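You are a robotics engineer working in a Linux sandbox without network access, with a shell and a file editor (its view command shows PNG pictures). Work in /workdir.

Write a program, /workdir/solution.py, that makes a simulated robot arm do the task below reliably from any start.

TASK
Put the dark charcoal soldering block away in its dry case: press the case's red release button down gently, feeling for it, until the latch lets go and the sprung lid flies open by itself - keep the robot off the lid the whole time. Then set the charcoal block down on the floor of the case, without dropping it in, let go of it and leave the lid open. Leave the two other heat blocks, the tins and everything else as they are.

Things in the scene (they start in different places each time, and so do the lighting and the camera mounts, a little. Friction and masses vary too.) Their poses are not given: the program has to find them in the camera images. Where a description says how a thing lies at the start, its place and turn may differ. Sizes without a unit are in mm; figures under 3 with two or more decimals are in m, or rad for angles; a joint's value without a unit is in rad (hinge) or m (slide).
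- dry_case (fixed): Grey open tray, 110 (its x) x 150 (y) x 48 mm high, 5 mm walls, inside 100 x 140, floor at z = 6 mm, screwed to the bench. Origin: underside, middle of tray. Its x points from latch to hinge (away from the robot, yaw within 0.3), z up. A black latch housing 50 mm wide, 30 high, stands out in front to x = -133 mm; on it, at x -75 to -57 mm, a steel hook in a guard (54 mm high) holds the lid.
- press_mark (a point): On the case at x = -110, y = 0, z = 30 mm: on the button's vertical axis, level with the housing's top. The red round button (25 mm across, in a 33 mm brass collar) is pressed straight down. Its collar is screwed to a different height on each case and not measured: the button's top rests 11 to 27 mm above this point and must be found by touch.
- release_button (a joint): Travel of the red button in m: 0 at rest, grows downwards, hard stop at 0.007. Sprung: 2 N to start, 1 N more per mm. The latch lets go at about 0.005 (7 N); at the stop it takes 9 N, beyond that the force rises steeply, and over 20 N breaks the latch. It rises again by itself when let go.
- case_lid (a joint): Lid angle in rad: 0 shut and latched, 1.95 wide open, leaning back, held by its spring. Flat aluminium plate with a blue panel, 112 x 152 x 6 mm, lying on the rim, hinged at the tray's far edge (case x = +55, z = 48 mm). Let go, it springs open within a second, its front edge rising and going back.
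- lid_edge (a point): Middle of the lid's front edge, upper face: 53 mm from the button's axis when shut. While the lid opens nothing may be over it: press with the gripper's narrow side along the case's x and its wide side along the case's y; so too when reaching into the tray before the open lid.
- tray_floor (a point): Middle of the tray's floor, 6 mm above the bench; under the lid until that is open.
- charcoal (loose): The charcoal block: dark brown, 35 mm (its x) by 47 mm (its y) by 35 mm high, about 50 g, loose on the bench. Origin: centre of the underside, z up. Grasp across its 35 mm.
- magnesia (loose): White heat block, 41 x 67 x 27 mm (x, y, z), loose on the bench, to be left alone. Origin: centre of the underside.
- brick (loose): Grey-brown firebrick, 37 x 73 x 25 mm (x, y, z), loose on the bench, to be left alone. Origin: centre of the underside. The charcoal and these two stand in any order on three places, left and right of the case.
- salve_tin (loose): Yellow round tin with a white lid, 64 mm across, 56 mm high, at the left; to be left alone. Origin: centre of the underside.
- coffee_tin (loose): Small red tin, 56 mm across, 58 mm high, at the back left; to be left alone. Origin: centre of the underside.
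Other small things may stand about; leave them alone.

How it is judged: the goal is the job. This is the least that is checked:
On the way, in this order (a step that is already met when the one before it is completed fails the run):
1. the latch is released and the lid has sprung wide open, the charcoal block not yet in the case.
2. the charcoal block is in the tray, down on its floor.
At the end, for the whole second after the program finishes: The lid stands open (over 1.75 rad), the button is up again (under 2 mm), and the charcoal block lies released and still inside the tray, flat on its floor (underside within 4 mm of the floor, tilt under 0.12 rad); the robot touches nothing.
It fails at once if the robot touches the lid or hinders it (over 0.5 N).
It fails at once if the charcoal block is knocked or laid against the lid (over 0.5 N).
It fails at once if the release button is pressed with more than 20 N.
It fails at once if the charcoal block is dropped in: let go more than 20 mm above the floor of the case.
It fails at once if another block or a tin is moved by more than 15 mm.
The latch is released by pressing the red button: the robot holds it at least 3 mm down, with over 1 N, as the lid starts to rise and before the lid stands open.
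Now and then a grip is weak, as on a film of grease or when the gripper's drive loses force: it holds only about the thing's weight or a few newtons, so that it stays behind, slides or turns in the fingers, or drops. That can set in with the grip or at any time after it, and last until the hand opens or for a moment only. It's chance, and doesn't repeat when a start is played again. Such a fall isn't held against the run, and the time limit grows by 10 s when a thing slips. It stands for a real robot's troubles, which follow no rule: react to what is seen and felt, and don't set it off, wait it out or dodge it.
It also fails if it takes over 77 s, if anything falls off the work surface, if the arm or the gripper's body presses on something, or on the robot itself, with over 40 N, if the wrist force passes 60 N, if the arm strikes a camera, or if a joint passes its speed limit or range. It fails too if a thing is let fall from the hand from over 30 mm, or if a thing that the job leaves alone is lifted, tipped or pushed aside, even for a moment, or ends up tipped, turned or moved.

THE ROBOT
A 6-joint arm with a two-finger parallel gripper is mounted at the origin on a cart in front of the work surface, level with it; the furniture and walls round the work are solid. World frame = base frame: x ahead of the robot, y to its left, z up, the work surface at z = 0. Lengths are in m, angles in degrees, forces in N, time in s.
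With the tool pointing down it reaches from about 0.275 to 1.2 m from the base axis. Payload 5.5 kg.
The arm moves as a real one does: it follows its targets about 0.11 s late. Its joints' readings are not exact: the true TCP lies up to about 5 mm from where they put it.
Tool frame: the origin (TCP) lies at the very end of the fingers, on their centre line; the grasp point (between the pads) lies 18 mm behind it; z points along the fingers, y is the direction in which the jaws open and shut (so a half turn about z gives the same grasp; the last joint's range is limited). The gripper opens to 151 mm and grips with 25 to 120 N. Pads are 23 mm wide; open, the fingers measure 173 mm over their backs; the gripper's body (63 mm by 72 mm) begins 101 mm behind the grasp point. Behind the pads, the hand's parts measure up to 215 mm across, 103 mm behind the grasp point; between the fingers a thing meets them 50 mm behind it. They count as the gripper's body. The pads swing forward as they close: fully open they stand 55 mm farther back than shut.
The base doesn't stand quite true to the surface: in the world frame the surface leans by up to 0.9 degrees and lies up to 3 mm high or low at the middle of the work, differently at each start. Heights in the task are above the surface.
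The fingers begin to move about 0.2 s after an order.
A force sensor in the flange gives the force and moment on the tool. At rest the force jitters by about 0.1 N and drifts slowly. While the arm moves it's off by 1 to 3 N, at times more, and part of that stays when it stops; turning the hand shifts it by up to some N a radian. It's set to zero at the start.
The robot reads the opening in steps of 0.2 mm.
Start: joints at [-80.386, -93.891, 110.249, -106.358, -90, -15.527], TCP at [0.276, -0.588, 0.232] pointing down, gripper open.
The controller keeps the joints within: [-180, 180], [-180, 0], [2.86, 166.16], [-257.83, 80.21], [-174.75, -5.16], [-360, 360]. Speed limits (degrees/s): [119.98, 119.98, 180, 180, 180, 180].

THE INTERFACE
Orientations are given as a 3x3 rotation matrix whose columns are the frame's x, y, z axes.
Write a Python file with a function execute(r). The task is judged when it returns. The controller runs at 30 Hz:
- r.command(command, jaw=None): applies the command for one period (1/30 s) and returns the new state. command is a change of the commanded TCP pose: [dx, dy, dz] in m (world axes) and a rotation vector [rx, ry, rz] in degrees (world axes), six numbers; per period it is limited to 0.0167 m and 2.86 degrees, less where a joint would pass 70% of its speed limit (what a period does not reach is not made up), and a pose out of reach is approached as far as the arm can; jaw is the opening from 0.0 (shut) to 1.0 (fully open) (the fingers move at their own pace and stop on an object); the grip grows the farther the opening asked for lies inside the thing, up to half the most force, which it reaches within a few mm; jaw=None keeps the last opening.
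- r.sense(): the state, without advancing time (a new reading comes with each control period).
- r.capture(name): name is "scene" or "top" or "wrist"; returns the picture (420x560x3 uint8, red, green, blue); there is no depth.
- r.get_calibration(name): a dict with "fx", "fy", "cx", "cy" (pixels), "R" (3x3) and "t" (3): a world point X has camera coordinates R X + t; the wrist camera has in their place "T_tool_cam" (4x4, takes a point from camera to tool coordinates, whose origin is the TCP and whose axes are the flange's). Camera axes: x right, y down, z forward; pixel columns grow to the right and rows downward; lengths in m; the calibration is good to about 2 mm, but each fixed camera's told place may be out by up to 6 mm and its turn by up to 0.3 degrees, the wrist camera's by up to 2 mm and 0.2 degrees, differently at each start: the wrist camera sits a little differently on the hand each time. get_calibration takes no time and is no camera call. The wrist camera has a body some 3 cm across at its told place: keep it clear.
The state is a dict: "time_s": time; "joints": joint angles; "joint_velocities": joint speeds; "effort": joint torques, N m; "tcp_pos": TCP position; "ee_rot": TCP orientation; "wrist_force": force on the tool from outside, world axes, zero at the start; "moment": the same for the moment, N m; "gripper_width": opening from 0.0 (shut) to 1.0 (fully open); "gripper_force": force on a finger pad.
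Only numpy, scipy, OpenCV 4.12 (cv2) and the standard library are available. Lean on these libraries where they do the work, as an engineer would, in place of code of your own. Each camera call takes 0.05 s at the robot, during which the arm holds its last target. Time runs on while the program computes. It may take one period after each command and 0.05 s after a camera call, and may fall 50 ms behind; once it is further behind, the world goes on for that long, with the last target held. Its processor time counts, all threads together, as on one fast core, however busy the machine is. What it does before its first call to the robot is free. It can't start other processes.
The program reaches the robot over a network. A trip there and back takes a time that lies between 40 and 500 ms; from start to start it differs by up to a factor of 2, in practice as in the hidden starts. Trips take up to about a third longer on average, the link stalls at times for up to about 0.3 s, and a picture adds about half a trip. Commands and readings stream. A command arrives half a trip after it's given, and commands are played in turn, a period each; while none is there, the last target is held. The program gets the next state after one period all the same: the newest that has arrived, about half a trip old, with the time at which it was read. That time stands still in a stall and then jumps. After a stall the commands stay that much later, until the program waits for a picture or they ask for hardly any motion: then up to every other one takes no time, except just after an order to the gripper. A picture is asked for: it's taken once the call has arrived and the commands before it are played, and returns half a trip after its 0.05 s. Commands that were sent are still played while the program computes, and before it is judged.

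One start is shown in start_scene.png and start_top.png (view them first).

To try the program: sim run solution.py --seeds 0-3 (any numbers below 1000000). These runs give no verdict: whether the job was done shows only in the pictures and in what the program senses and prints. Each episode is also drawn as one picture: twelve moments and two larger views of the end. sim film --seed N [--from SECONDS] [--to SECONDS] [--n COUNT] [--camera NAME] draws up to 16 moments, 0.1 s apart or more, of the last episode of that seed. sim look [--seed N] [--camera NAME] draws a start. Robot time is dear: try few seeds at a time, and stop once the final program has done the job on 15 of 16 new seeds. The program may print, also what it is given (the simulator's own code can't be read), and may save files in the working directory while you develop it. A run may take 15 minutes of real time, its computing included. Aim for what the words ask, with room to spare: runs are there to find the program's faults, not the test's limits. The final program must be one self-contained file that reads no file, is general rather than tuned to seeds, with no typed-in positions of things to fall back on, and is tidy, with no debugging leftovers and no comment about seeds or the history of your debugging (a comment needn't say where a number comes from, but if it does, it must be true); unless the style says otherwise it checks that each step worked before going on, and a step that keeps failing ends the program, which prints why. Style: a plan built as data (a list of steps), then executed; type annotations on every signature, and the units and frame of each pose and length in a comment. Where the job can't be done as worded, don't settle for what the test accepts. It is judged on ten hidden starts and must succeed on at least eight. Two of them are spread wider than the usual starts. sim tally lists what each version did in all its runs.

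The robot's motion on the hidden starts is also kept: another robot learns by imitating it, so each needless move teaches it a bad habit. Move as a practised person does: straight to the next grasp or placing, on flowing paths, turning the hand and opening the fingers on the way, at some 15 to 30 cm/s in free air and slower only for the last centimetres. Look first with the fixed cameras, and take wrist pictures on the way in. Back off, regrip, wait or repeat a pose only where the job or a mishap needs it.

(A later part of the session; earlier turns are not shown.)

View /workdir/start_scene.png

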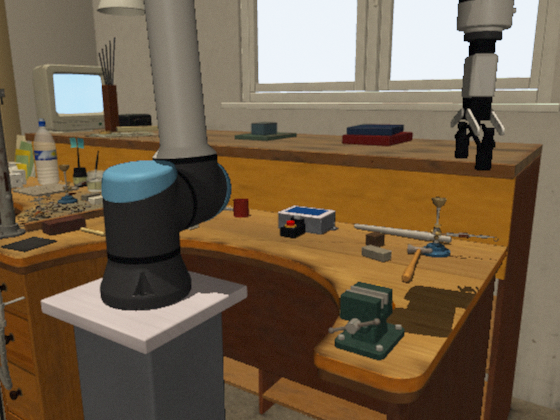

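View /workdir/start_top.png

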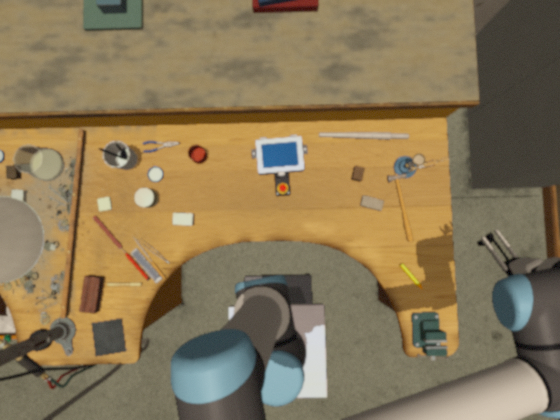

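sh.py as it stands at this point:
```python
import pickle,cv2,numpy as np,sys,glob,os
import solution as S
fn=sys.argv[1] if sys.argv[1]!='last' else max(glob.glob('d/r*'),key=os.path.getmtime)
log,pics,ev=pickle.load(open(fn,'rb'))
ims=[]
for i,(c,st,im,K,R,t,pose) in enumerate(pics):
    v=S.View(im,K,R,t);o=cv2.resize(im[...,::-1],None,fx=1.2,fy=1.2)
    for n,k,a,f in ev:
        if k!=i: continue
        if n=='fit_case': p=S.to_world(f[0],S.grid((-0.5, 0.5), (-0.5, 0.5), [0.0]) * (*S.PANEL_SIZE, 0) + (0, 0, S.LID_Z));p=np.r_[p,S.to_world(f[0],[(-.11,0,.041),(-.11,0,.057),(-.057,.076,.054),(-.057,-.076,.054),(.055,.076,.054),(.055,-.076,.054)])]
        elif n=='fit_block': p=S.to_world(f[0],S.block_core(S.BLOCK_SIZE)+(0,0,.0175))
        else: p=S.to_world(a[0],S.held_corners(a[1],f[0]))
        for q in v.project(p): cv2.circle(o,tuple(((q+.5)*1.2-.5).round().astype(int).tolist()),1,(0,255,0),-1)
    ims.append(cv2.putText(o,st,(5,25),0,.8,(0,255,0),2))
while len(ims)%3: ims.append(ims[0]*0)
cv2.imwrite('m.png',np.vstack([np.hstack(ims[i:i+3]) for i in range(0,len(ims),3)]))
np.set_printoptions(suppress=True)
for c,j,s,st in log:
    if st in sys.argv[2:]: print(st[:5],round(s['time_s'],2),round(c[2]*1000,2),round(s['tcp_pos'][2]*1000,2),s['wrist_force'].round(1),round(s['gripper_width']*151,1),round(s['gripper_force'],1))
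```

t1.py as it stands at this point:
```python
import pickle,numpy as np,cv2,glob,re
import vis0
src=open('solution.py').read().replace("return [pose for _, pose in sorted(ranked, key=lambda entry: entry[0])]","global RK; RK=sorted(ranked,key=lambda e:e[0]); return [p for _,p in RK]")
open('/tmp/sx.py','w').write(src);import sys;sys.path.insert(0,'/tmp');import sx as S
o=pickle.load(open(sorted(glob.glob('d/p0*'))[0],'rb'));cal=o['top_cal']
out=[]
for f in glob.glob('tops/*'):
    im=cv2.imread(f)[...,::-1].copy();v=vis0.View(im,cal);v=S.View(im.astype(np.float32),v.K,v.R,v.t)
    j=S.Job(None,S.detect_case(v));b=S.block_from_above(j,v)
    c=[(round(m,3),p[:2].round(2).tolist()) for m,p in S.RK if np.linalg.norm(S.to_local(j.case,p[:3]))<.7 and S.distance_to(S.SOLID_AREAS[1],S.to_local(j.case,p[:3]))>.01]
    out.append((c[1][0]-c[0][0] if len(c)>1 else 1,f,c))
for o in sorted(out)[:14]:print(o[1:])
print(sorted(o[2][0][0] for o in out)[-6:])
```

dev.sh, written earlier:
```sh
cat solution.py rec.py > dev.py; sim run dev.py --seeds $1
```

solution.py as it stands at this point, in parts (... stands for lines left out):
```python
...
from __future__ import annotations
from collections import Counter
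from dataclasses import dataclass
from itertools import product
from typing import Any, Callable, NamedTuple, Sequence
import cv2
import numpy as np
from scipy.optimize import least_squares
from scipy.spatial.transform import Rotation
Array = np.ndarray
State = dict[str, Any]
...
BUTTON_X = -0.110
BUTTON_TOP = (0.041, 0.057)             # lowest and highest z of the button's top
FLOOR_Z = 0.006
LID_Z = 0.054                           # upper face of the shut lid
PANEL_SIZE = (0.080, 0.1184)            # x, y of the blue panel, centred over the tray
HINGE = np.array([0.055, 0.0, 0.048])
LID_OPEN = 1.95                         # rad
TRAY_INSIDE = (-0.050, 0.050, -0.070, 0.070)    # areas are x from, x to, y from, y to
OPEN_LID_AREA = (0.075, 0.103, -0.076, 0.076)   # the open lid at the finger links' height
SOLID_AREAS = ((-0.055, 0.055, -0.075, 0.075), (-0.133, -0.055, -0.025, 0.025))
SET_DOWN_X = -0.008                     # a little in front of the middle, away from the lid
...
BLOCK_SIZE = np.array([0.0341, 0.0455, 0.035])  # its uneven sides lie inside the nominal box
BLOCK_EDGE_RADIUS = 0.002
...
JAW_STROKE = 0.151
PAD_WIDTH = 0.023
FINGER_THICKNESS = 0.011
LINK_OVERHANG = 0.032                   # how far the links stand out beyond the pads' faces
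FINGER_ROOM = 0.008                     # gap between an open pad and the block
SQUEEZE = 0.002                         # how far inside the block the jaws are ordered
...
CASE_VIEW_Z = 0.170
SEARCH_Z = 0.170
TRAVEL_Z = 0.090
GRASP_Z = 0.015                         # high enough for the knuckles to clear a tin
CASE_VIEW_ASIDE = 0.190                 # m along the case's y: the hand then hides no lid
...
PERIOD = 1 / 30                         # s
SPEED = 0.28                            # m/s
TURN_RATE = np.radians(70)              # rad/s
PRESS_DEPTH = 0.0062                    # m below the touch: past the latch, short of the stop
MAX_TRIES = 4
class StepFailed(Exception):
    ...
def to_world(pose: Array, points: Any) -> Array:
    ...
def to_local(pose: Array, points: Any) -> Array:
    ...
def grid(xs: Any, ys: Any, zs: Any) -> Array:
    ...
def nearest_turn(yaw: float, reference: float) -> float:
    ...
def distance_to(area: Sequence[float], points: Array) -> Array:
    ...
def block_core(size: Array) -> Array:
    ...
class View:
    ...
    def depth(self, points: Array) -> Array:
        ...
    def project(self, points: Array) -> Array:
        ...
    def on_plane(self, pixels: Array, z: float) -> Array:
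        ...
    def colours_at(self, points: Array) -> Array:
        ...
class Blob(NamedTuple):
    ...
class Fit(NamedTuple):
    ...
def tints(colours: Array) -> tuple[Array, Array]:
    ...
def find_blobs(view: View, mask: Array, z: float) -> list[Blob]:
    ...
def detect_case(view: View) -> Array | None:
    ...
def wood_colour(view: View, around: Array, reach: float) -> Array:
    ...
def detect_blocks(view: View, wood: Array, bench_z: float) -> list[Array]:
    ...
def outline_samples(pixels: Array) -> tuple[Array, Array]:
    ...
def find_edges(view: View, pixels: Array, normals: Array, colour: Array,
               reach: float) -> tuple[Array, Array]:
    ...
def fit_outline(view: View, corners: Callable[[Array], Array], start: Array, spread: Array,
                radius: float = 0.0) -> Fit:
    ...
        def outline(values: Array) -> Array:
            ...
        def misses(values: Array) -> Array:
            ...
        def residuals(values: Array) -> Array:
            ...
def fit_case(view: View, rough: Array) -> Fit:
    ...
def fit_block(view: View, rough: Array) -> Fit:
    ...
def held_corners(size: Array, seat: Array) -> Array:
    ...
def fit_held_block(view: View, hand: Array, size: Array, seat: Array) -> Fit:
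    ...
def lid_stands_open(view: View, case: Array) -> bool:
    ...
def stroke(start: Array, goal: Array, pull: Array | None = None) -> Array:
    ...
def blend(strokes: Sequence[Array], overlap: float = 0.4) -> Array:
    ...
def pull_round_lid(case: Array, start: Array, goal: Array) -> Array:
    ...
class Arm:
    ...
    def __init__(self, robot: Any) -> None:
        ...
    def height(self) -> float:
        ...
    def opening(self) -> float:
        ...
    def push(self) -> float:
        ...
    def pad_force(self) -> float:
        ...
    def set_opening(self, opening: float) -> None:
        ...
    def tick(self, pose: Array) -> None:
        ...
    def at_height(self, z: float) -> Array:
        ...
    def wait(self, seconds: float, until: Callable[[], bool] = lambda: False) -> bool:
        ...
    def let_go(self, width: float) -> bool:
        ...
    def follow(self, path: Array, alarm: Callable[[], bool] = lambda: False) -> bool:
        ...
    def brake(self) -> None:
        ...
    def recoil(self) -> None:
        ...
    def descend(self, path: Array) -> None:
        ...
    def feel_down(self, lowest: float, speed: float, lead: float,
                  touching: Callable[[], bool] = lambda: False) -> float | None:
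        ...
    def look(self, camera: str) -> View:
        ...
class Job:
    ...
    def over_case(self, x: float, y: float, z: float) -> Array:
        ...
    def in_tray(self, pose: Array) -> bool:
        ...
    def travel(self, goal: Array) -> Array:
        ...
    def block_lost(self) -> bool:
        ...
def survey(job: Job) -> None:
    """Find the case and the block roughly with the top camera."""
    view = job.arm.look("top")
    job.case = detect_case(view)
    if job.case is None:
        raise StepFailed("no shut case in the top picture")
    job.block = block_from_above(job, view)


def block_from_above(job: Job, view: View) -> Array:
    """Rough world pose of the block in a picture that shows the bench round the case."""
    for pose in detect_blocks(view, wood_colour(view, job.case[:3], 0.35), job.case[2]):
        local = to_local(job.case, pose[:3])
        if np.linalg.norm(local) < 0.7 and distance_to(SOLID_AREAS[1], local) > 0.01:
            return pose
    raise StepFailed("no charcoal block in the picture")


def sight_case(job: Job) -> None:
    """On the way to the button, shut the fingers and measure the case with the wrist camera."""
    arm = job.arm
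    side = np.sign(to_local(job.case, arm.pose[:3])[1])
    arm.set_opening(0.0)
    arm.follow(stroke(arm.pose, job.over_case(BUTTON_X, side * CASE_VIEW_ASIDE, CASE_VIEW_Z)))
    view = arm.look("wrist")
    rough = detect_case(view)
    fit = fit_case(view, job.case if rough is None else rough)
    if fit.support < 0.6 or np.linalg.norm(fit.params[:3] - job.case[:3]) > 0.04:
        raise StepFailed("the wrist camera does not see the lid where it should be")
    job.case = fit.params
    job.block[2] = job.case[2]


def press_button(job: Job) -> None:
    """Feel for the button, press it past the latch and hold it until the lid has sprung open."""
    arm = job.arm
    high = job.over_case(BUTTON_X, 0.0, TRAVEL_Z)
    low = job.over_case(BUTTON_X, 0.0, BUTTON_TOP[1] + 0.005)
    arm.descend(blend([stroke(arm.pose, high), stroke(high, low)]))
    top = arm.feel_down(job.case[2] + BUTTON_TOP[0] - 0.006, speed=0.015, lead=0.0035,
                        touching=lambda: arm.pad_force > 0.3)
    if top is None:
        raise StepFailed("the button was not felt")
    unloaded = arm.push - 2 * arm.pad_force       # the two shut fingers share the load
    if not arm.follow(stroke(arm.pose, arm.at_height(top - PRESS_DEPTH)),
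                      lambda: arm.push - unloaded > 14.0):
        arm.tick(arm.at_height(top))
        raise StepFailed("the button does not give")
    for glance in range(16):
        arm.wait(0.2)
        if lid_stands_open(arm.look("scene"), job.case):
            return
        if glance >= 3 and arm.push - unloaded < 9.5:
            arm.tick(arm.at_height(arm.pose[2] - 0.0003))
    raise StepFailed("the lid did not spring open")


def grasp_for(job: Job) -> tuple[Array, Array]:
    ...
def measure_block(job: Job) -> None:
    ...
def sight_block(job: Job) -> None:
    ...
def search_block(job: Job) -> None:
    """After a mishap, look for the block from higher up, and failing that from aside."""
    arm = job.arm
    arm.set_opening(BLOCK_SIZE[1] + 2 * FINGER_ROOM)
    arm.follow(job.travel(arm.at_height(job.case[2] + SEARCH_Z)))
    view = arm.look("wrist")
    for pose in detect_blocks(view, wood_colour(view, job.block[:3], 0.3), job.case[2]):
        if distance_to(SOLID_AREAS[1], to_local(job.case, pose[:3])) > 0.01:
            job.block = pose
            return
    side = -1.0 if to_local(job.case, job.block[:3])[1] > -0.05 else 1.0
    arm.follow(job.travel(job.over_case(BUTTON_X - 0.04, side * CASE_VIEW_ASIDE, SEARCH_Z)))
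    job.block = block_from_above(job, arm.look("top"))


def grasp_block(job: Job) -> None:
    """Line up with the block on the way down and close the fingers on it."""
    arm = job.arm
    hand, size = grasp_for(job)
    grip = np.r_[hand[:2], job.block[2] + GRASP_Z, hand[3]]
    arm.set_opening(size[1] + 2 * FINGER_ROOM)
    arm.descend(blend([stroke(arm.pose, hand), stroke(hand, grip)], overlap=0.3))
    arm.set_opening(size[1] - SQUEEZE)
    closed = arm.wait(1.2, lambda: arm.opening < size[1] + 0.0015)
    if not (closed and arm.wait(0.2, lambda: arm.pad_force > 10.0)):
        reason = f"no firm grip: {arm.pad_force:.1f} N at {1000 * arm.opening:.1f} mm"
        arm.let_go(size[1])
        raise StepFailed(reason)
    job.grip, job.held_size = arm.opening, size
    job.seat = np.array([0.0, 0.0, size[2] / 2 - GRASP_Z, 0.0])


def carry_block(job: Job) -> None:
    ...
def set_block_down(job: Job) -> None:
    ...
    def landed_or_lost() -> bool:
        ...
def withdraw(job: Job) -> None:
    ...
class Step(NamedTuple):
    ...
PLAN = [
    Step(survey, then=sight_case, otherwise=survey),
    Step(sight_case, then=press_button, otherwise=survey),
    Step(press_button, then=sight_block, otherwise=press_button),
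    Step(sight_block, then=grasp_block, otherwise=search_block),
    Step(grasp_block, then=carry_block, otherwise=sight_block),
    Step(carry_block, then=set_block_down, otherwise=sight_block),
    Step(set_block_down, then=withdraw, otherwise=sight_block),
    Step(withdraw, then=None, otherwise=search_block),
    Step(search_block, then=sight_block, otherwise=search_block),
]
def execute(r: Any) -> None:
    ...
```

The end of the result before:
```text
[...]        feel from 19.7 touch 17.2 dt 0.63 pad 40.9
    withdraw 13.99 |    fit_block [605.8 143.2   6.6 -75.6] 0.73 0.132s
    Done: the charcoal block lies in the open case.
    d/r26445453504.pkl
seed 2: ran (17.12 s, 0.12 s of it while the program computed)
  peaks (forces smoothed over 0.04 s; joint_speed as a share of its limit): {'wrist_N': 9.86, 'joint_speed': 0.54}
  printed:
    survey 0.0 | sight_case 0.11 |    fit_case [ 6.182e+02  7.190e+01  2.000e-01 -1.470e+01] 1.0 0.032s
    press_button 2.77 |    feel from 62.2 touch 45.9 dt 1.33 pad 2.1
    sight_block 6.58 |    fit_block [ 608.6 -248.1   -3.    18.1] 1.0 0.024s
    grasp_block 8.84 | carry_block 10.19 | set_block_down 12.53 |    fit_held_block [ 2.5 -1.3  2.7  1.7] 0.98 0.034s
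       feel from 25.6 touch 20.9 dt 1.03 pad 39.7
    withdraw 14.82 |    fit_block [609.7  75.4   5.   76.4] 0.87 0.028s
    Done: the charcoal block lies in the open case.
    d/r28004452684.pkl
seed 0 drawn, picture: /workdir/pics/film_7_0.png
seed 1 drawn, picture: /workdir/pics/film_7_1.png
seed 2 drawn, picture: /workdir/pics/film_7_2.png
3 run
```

```bash
cd /workdir; python3 sh.py d/r26445453504.pkl; sim tally | tail -3; python3 - <<'E'
import pickle,numpy as np
for f in('d/r22079534890.pkl','d/r26445453504.pkl','d/r28004452684.pkl'):
    log,_,_=pickle.load(open(f,'rb'))
    print('pad while open in grasp',max(s['gripper_force'] for c,j,s,st in log if st=='grasp_block' and s['gripper_width']>.27))
    print([(round(s['tcp_pos'][2]*1000,1),round(s['gripper_force'],1)) for c,j,s,st in log if st=='press_button' and s['gripper_force']>0][:20])
E
```

View /workdir/m.png

View /workdir/pics/film_7_2.png

```text
version 3, dev.py: 1 runs, on seeds 0; peak wrist force 10 N, highest fall 0 mm, largest shift of a thing to be left alone 2 mm
version 4, dev.py: 3 runs, on seeds 0-2; peak wrist force 13 N, highest fall 0 mm, largest shift of a thing to be left alone 0 mm
The program as it stands hasn't run.
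pad while open in grasp 0.0
[(np.float64(54.3), 2.4), (np.float64(53.8), 2.7), (np.float64(53.4), 2.9), (np.float64(52.8), 3.1), (np.float64(52.5), 3.2), (np.float64(52.2), 3.3), (np.float64(52.0), 3.4), (np.float64(51.6), 3.7), (np.float64(51.1), 4.1), (np.float64(50.7), 4.3), (np.float64(50.2), 4.5), (np.float64(49.7), 3.7), (np.float64(49.3), 3.8), (np.float64(49.0), 3.8), (np.float64(48.9), 3.8), (np.float64(48.8), 3.8), (np.float64(48.8), 3.8)]
pad while open in grasp 0.0
[(np.float64(54.6), 2.4), (np.float64(54.2), 2.7), (np.float64(53.7), 2.9), (np.float64(53.3), 3.2), (np.float64(52.9), 3.3), (np.float64(52.6), 3.3), (np.float64(52.3), 3.5), (np.float64(52.0), 3.7), (np.float64(51.6), 4.0), (np.float64(51.1), 4.3), (np.float64(50.6), 4.6), (np.float64(50.2), 3.7), (np.float64(49.7), 3.8), (np.float64(49.5), 3.8), (np.float64(49.3), 3.8), (np.float64(49.2), 3.8), (np.float64(49.1), 3.8)]
pad while open in grasp 0.0
[(np.float64(45.4), 2.1), (np.float64(44.9), 2.6), (np.float64(44.5), 2.9), (np.float64(44.0), 3.1), (np.float64(43.6), 3.2), (np.float64(43.3), 3.3), (np.float64(43.1), 3.4), (np.float64(42.8), 3.6), (np.float64(42.4), 3.9), (np.float64(41.9), 4.3), (np.float64(41.4), 4.5), (np.float64(40.9), 3.7), (np.float64(40.5), 3.7), (np.float64(40.2), 3.7), (np.float64(40.1), 3.7), (np.float64(40.0), 3.7), (np.float64(39.9), 3.7), (np.float64(39.9), 3.7), (np.float64(39.9), 3.7), (np.float64(39.9), 3.7)]
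```

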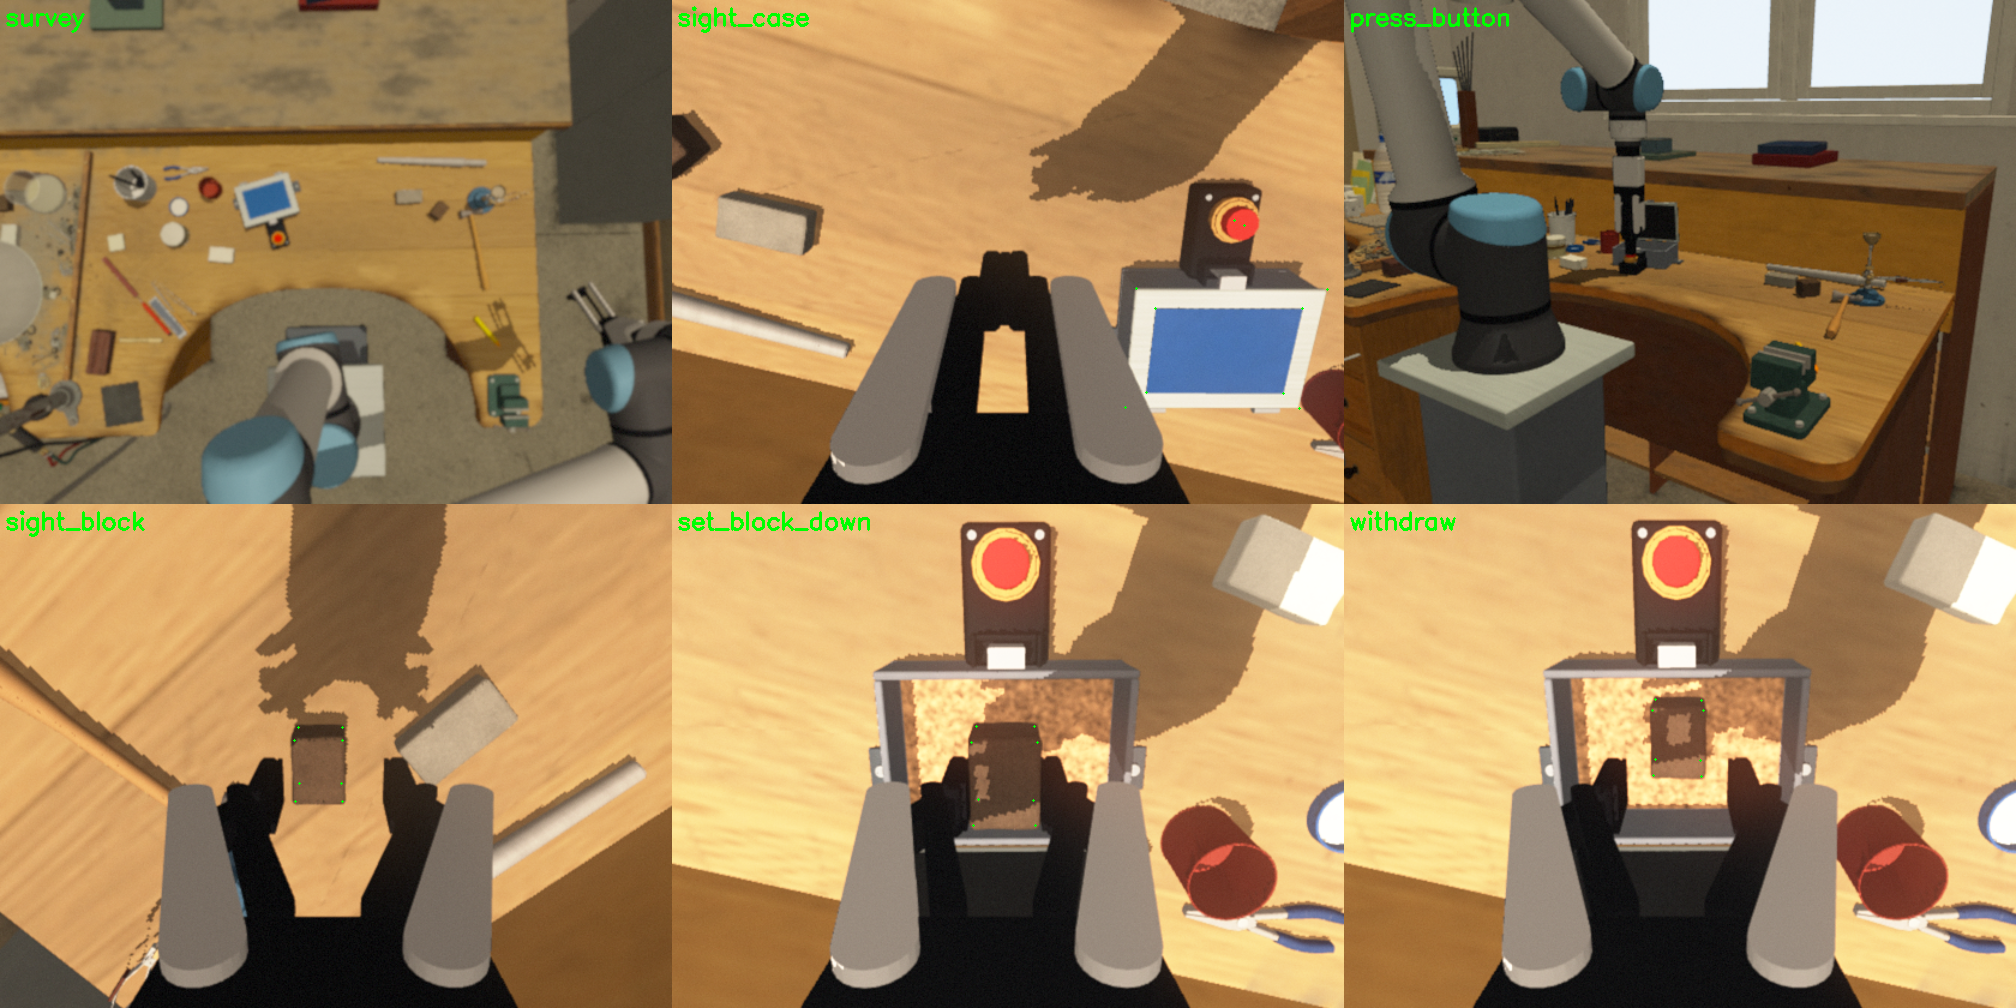

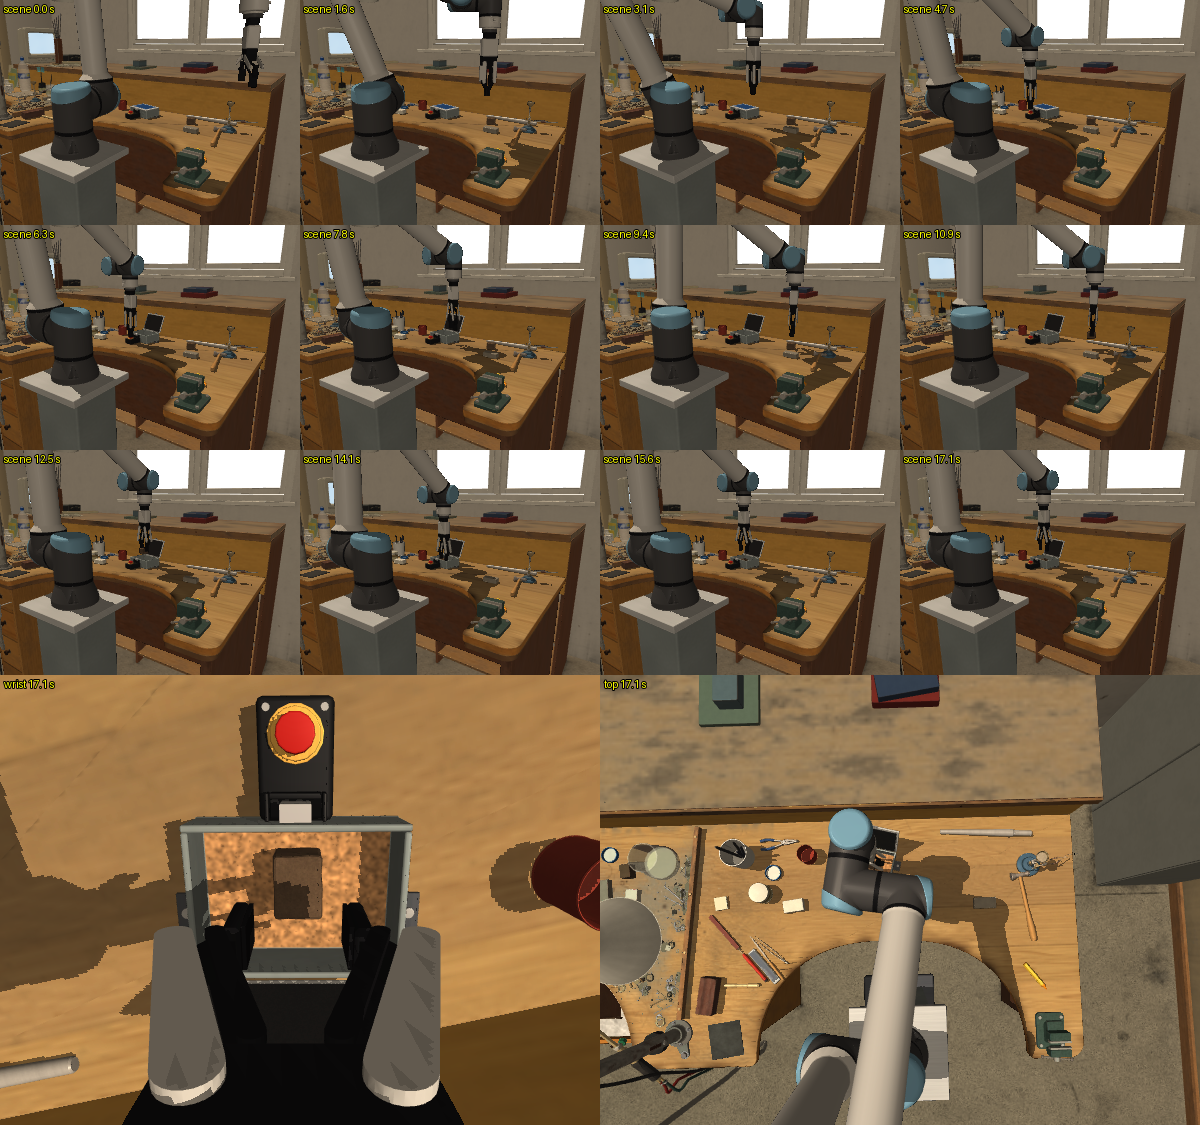

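```bash
cd /workdir; python3 - <<'E'
s=open('solution.py').read()
def rep(a,b):
    global s
    assert s.count(a)==1,a
    s=s.replace(a,b)
rep("BUTTON_TOP[1] + 0.005","BUTTON_TOP[1] + 0.008")
i=s.index("def block_from_above");j=s.index("def sight_case")
s=s[:i]+'''def block_from_above(job: Job, view: View, around: Array) -> Array | None:
    """Rough world pose of the block in a view of the bench round a world position (m)."""
    wood = wood_colour(view, around, 0.35)
    angles = np.linspace(0, 2 * np.pi, 24, endpoint=False)
    ring = 0.05 * np.c_[np.cos(angles), np.sin(angles), np.zeros(24)]   # m, round a block
    for pose in detect_blocks(view, wood, job.case[2]):
        _, yellow = tints(view.colours_at(pose[:3] + ring))
        on_bench = np.count_nonzero(yellow > 0.85 * tints(wood)[1]) > len(ring) / 3
        local = to_local(job.case, pose[:3])
        on_housing = distance_to(SOLID_AREAS[1], local) < 0.01
        if job.in_tray(pose) or (on_bench and not on_housing and np.linalg.norm(local) < 0.65):
            return pose
    return None


'''+s[j:]
rep('''    job.block = block_from_above(job, view)
''','''    job.block = block_from_above(job, view, job.case[:3])
    if job.block is None:
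        raise StepFailed("no charcoal block in the top picture")
''')
i=s.index('''    view = arm.look("wrist")
    for pose in detect_blocks''');j=s.index("def grasp_block")
s=s[:i]+'''    found = block_from_above(job, arm.look("wrist"), job.block[:3])
    if found is None:
        side = -1.0 if to_local(job.case, job.block[:3])[1] > -0.05 else 1.0
        arm.follow(job.travel(job.over_case(BUTTON_X, side * CASE_VIEW_ASIDE, SEARCH_Z)))
        found = block_from_above(job, arm.look("top"), job.case[:3])
    if found is None:
        raise StepFailed("the block is nowhere to be seen")
    job.block = found


'''+s[j:]
open('solution.py','w').write(s)
E
cat > t1.py <<'E'
import pickle,numpy as np,cv2,glob,vis0,solution as S
o=pickle.load(open(sorted(glob.glob('d/p0*'))[0],'rb'));cal=o['top_cal']
db=S.detect_blocks
for f in sorted(glob.glob('tops/*')):
    im=cv2.imread(f)[...,::-1].copy();v0=vis0.View(im,cal);v=S.View(im.astype(np.float32),v0.K,v0.R,v0.t)
    j=S.Job(None,S.detect_case(v))
    if j.case is None: print(f,'nocase');continue
    al=db(v,S.wood_colour(v,j.case[:3],.35),0);ok=[]
    for p in al:
        S.detect_blocks=lambda *a:[p]
        if S.block_from_above(j,v,j.case[:3]) is not None: ok.append(p[:2].round(2))
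    ref=vis0.find_block(v0,j.case[:2])[0][0][1][0]
    if len(ok)!=1 or np.linalg.norm(ok[0]-ref)>.012: print(f,ok,ref)
    if ok:
        j.block=al[0]
        if S.grasp_for(j)[1][1]>.04: print(f,'cross grasp')
E
for s in $(seq 75 200); do p=$(sim look --seed $s --camera top | awk '{print $2}'); mv $p tops/s$s.png; done; python3 t1.py; sh dev.sh 20; sh dev.sh 71;  sh dev.sh 30
```

```text
tops/s100.png [array([0.44, 0.28]), array([ 0.51, -0.06])] [0.44219479 0.27995267]
tops/s105.png nocase
tops/s111.png [array([ 0.56, -0.22]), array([0.79, 0.38])] [ 0.55771509 -0.22232979]
tops/s132.png [array([0.47, 0.24]), array([ 0.53, -0.37])] [0.47444153 0.23429153]
tops/s135.png [array([0.44, 0.27]), array([0.83, 0.37]), array([0.68, 0.39])] [0.44080362 0.26886703]
tops/s146.png [array([0.44, 0.4 ]), array([ 0.46, -0.04]), array([0.56, 0.51])] [0.43581955 0.40355884]
tops/s161.png [array([ 0.59, -0.18]), array([0.52, 0.66])] [ 0.5964624  -0.17719864]
tops/s169.png nocase
tops/s177.png [array([ 0.42, -0.22]), array([0.56, 0.01])] [ 0.42004962 -0.21872397]
tops/s18.png [array([ 0.41, -0.31]), array([ 0.15, -0.36])] [ 0.40677161 -0.31492514]
tops/s185.png nocase
tops/s190.png nocase
tops/s200.png [array([0.47, 0.18]), array([0.55, 0.65])] [0.46911041 0.18459148]
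tops/s24.png [array([ 0.6 , -0.23]), array([0.44, 0.04])] [ 0.60025336 -0.2326275 ]
tops/s50.png [array([ 0.38, -0.25]), array([0.81, 0.36])] [ 0.3835722  -0.24885291]
tops/s66.png [array([ 0.47, -0.22]), array([0.22, 0.59])] [ 0.47245621 -0.21516223]
tops/s70.png [array([ 0.59, -0.25]), array([0.52, 0.07])] [ 0.59347949 -0.24953795]
tops/s84.png [array([ 0.33, -0.3 ]), array([0.6 , 0.64])] [ 0.33277411 -0.30267126]
tops/s85.png [array([0.42, 0.35]), array([ 0.16, -0.34])] [0.41625055 0.34842184]
tops/s87.png [array([ 0.55, -0.29]), array([0.56, 0.65])] [ 0.55478442 -0.29113055]
tops/s88.png [array([ 0.48, -0.31]), array([0.55, 0.64])] [ 0.48377835 -0.30887863]
tops/s93.png nocase
tops/s94.png [array([ 0.58, -0.31]), array([ 0.58, -0.54])] [ 0.58457727 -0.30659476]
tops/s95.png [array([ 0.55, -0.28]), array([ 0.82, -0.12])] [ 0.54896362 -0.28476508]
tops/s97.png [array([ 0.38, -0.33]), array([0.44, 0.03])] [ 0.37756155 -0.3289541 ]
seed 20: ran (16.98 s, 0.08 s of it while the program computed)
  peaks (forces smoothed over 0.04 s; joint_speed as a share of its limit): {'wrist_N': 10.19, 'joint_speed': 0.52}
  printed:
    survey 0.0 | sight_case 0.1 |    fit_case [602.   59.4  -0.8   0.8] 1.0 0.034s
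    press_button 2.74 |    feel from 64.2 touch 43.8 dt 1.57 pad 2.0
    sight_block 6.36 |    fit_block [429.4 368.6  -5.5  25.1] 1.0 0.024s
    grasp_block 8.47 | carry_block 9.88 | set_block_down 12.18 |    fit_held_block [-1.2 -1.1  1.  -0.4] 1.0 0.032s
       feel from 25.8 touch 19.5 dt 1.27 pad 41.1
    withdraw 14.7 |    fit_block [595.2  60.1   3.   90.4] 1.0 0.028s
    Done: the charcoal block lies in the open case.
    d/r28021120130.pkl
seed 20 drawn, picture: /workdir/pics/film_8_20.png
1 run
seed 71: ran (26.85 s, 0.05 s of it while the program computed)
  peaks (forces smoothed over 0.04 s; joint_speed as a share of its limit): {'wrist_N': 10.81, 'joint_speed': 0.54}
  printed:
    survey 0.0 | sight_case 0.1 |    fit_case [574.4   9.6  -4.7   4.6] 0.99 0.028s
    press_button 2.43 |    feel from 60.3 touch 47.7 dt 1.1 pad 1.8
    sight_block 5.57 |    fit_block [423.6 384.3 -11.3 161.7] 1.0 0.028s
    grasp_block 7.9 | carry_block 9.2 | carry_block failed: the block slipped out of the fingers
    sight_block 9.43 |    fit_block [430.5 380.4  -9.6 172.3] 1.0 0.024s
    grasp_block 10.43 | carry_block 11.97 | carry_block failed: the block slipped out of the fingers
    sight_block 12.2 |    fit_block [437.8 378.8  -8.9   4. ] 1.0 0.048s
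    grasp_block 13.2 | carry_block 14.8 | carry_block failed: the block slipped out of the fingers
    sight_block 15.03 |    fit_block [444.2 378.6  -8.7  12.5] 1.0 0.028s
    grasp_block 16.04 | carry_block 20.04 | set_block_down 22.48 |    fit_held_block [-3.7 -1.4  2.3 -0.2] 1.0 0.036s
       feel from 20.6 touch 17.5 dt 0.77 pad 40.5
    withdraw 24.51 |    fit_block [570.1  10.5   0.9  95.8] 1.0 0.024s
    Done: the charcoal block lies in the open case.
    d/r64663498312.pkl
seed 71 drawn, picture: /workdir/pics/film_9_71.png
1 run
seed 30: ran (15.23 s, 0.05 s of it while the program computed)
  peaks (forces smoothed over 0.04 s; joint_speed as a share of its limit): {'wrist_N': 8.95, 'joint_speed': 0.5}
  printed:
    survey 0.0 | sight_case 0.09 |    fit_case [558.6 -70.4  -5.    3.2] 0.99 0.032s
    press_button 2.41 |    feel from 60.0 touch 46.2 dt 1.13 pad 2.1
    sight_block 5.59 |    fit_block [ 622.8 -353.6   -1.2  124.3] 0.96 0.028s
    grasp_block 7.67 | carry_block 8.94 | set_block_down 11.11 |    fit_held_block [ 0.  -0.5  4.6  1.2] 0.89 0.042s
       feel from 18.3 touch 16.6 dt 0.51 pad 42.4
    withdraw 12.93 |    fit_block [550.  -70.3   5.5  94.3] 0.92 0.044s
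    Done: the charcoal block lies in the open case.
    d/r92033060281.pkl
seed 30 drawn, picture: /workdir/pics/film_10_30.png
1 run
```

```bash
cd /workdir; python3 sh.py d/r64663498312.pkl grasp_block carry_block | awk '$2>8.6 && $2<12.3' ; cp m.png m1.png; python3 -c "
import cv2,numpy as np
cv2.imwrite('m.png',np.hstack([cv2.resize(cv2.imread(f'tops/s{i}.png')[120:240,200:350],None,fx=2.6,fy=2.6) for i in (93,105,169,185,190)]))"
```

View /workdir/m1.png

View /workdir/m.png

```text
grasp 8.63 -2.69 29.8 [-1.  -1.6  0. ] 50.0 0.0
grasp 8.67 -1.89 23.89 [-2.2 -0.9 -0.2] 50.0 0.0
grasp 8.7 -1.22 18.72 [-1.7 -2.1 -0.9] 50.0 0.0
grasp 8.73 -0.7 14.42 [-1.6 -2.  -0.7] 50.0 0.0
grasp 8.77 -0.34 11.0 [-1.9 -2.1 -0.7] 50.0 0.0
grasp 8.8 -0.13 8.39 [-1.2 -2.3 -1.1] 50.0 0.0
grasp 8.83 -0.03 6.5 [-1.4 -2.1 -0.4] 50.0 0.0
grasp 8.87 0.0 5.21 [-1.4 -2.1 -0.1] 50.0 0.0
grasp 8.9 0.0 4.42 [-1.2 -1.9  0.1] 50.0 0.0
grasp 8.93 0.0 3.98 [-1.4 -1.8  0.2] 50.0 0.0
grasp 8.97 0.0 3.77 [-1.3 -1.7  0.1] 50.0 0.0
grasp 9.0 0.0 3.69 [-1.1 -1.9  0.4] 50.0 0.0
grasp 9.03 0.0 3.66 [-1.2 -2.   0.4] 50.0 0.0
grasp 9.07 0.0 3.66 [-1.3 -1.8  0.5] 50.0 0.0
grasp 9.1 0.0 3.66 [-1.2 -1.9  0.4] 49.6 0.0
grasp 9.13 0.0 3.67 [-1.3 -1.9  0.3] 45.1 0.0
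grasp 9.17 0.0 3.68 [-1.2 -1.8  0.3] 39.8 0.0
grasp 9.2 0.0 3.69 [-7.6 -3.2 20.7] 34.5 12.4
carry 9.23 0.03 4.11 [-2.7 -1.3  7.6] 33.4 40.8
carry 9.27 0.02 4.1 [-2.2 -1.7  7. ] 33.4 41.6
carry 9.3 0.02 4.1 [-2.4 -1.6  6.7] 33.4 41.6
carry 9.33 0.01 4.1 [-2.  -1.6  6.2] 33.4 41.6
carry 9.37 0.01 4.11 [-1.9 -1.4  5.6] 33.4 41.6
carry 9.4 0.01 4.11 [-1.5 -1.4  5. ] 33.4 41.6
carry 9.43 0.0 4.12 [-1.5 -1.2  4.5] 33.4 41.6
grasp 10.47 0.0 85.29 [-1.5 -1.7 -0.2] 50.0 0.0
grasp 10.5 0.0 85.31 [-1.3 -1.8 -0.2] 50.0 0.0
grasp 10.53 0.0 85.31 [-1.5 -1.7 -0.3] 50.0 0.0
grasp 10.57 0.0 85.29 [-1.6 -1.9 -0.3] 50.0 0.0
grasp 10.6 0.0 85.28 [-1.5 -1.7 -0.2] 50.0 0.0
grasp 10.63 0.0 85.28 [-1.7 -1.9 -0.3] 50.0 0.0
grasp 10.67 0.0 85.27 [-1.8 -1.8 -0.1] 50.0 0.0
grasp 10.7 0.0 85.27 [-1.3 -1.3 -0. ] 50.0 0.0
grasp 10.73 0.0 85.27 [-1.5 -1.6  0.3] 50.0 0.0
grasp 10.77 -0.03 85.27 [-1.4 -1.9  0.1] 50.0 0.0
grasp 10.8 -0.12 85.26 [-1.  -1.1  0.2] 50.0 0.0
grasp 10.83 -0.34 85.26 [-1.  -1.8 -0.1] 50.0 0.0
grasp 10.87 -0.69 85.25 [-1.6 -2.  -0.1] 50.0 0.0
grasp 10.9 -1.19 85.23 [-0.8 -2.3  0.1] 50.0 0.0
grasp 10.93 -1.85 85.13 [-1.4 -2.2  0.1] 50.0 0.0
grasp 10.97 -2.63 84.88 [-0.7 -1.7  0.4] 50.0 0.0
grasp 11.0 -3.51 84.36 [-1.5 -2.1  0.3] 50.0 0.0
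grasp 11.03 -4.44 83.45 [-1.1 -1.2  0.6] 50.0 0.0
grasp 11.07 -5.34 82.01 [-0.3 -1.9  0.8] 50.0 0.0
grasp 11.1 -6.12 79.92 [-0.8 -2.1  1.5] 50.0 0.0
grasp 11.13 -6.69 76.95 [-0.9 -1.6  1.6] 50.0 0.0
grasp 11.17 -6.99 73.24 [-0.8 -1.5  2.1] 50.0 0.0
grasp 11.2 -6.99 68.62 [-0.6 -0.5  1.8] 50.0 0.0
grasp 11.23 -6.69 63.29 [-0.5 -0.8  1.1] 50.0 0.0
grasp 11.27 -6.12 57.26 [-1.  -1.4  1. ] 50.0 0.0
grasp 11.3 -5.34 50.74 [-1.3 -1.2  0.8] 50.0 0.0
grasp 11.33 -4.44 44.0 [-2.  -2.   0.2] 50.0 0.0
grasp 11.37 -3.51 37.32 [-1.1 -1.4  0.1] 50.0 0.0
grasp 11.4 -2.63 30.96 [-1.3 -1.1  0.9] 50.0 0.0
grasp 11.43 -1.85 25.17 [-2.  -2.  -0.7] 50.0 0.0
grasp 11.47 -1.19 20.11 [-1.4 -2.6 -0.6] 50.0 0.0
grasp 11.5 -0.69 15.93 [-1.5 -2.  -1.4] 50.0 0.0
grasp 11.53 -0.34 12.55 [-1.1 -1.2 -0.9] 50.0 0.0
grasp 11.57 -0.12 10.03 [-1.6 -1.8 -0.6] 50.0 0.0
grasp 11.6 -0.03 8.14 [-0.8 -1.6 -0.7] 50.0 0.0
grasp 11.63 0.0 6.88 [-1.  -1.6 -0.4] 50.0 0.0
grasp 11.67 0.0 6.12 [-0.8 -1.8 -0.2] 50.0 0.0
grasp 11.7 0.0 5.68 [-1.  -1.8  0. ] 50.0 0.0
grasp 11.73 0.0 5.47 [-1.  -2.   0.2] 50.0 0.0
grasp 11.77 0.0 5.39 [-1.1 -1.6  0.2] 50.0 0.0
grasp 11.8 0.0 5.36 [-1.1 -1.6  0.4] 50.0 0.0
grasp 11.83 0.0 5.36 [-1.  -1.7  0.5] 50.0 0.0
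grasp 11.87 0.0 5.37 [-1.  -1.6  0.7] 49.6 0.0
grasp 11.9 0.0 5.38 [-0.9 -1.7  0.5] 45.1 0.0
grasp 11.93 0.0 5.38 [-1.1 -1.7  0.6] 39.8 0.0
grasp 11.97 0.0 5.39 [-7.7 -3.7 18.5] 34.5 11.2
carry 12.0 0.03 5.8 [-2.  -1.4  7.3] 33.4 39.6
carry 12.03 0.02 5.79 [-1.7 -1.5  6.9] 33.2 40.5
carry 12.07 0.02 5.79 [-1.9 -1.4  6.4] 33.2 40.5
carry 12.1 0.01 5.8 [-1.8 -1.5  5.8] 33.2 40.5
carry 12.13 0.01 5.8 [-1.3 -1.1  5.4] 33.2 40.5
carry 12.17 0.01 5.81 [-1.2 -1.2  4.8] 33.2 40.4
carry 12.2 0.0 5.81 [-0.9 -1.   4.1] 33.2 40.4
```

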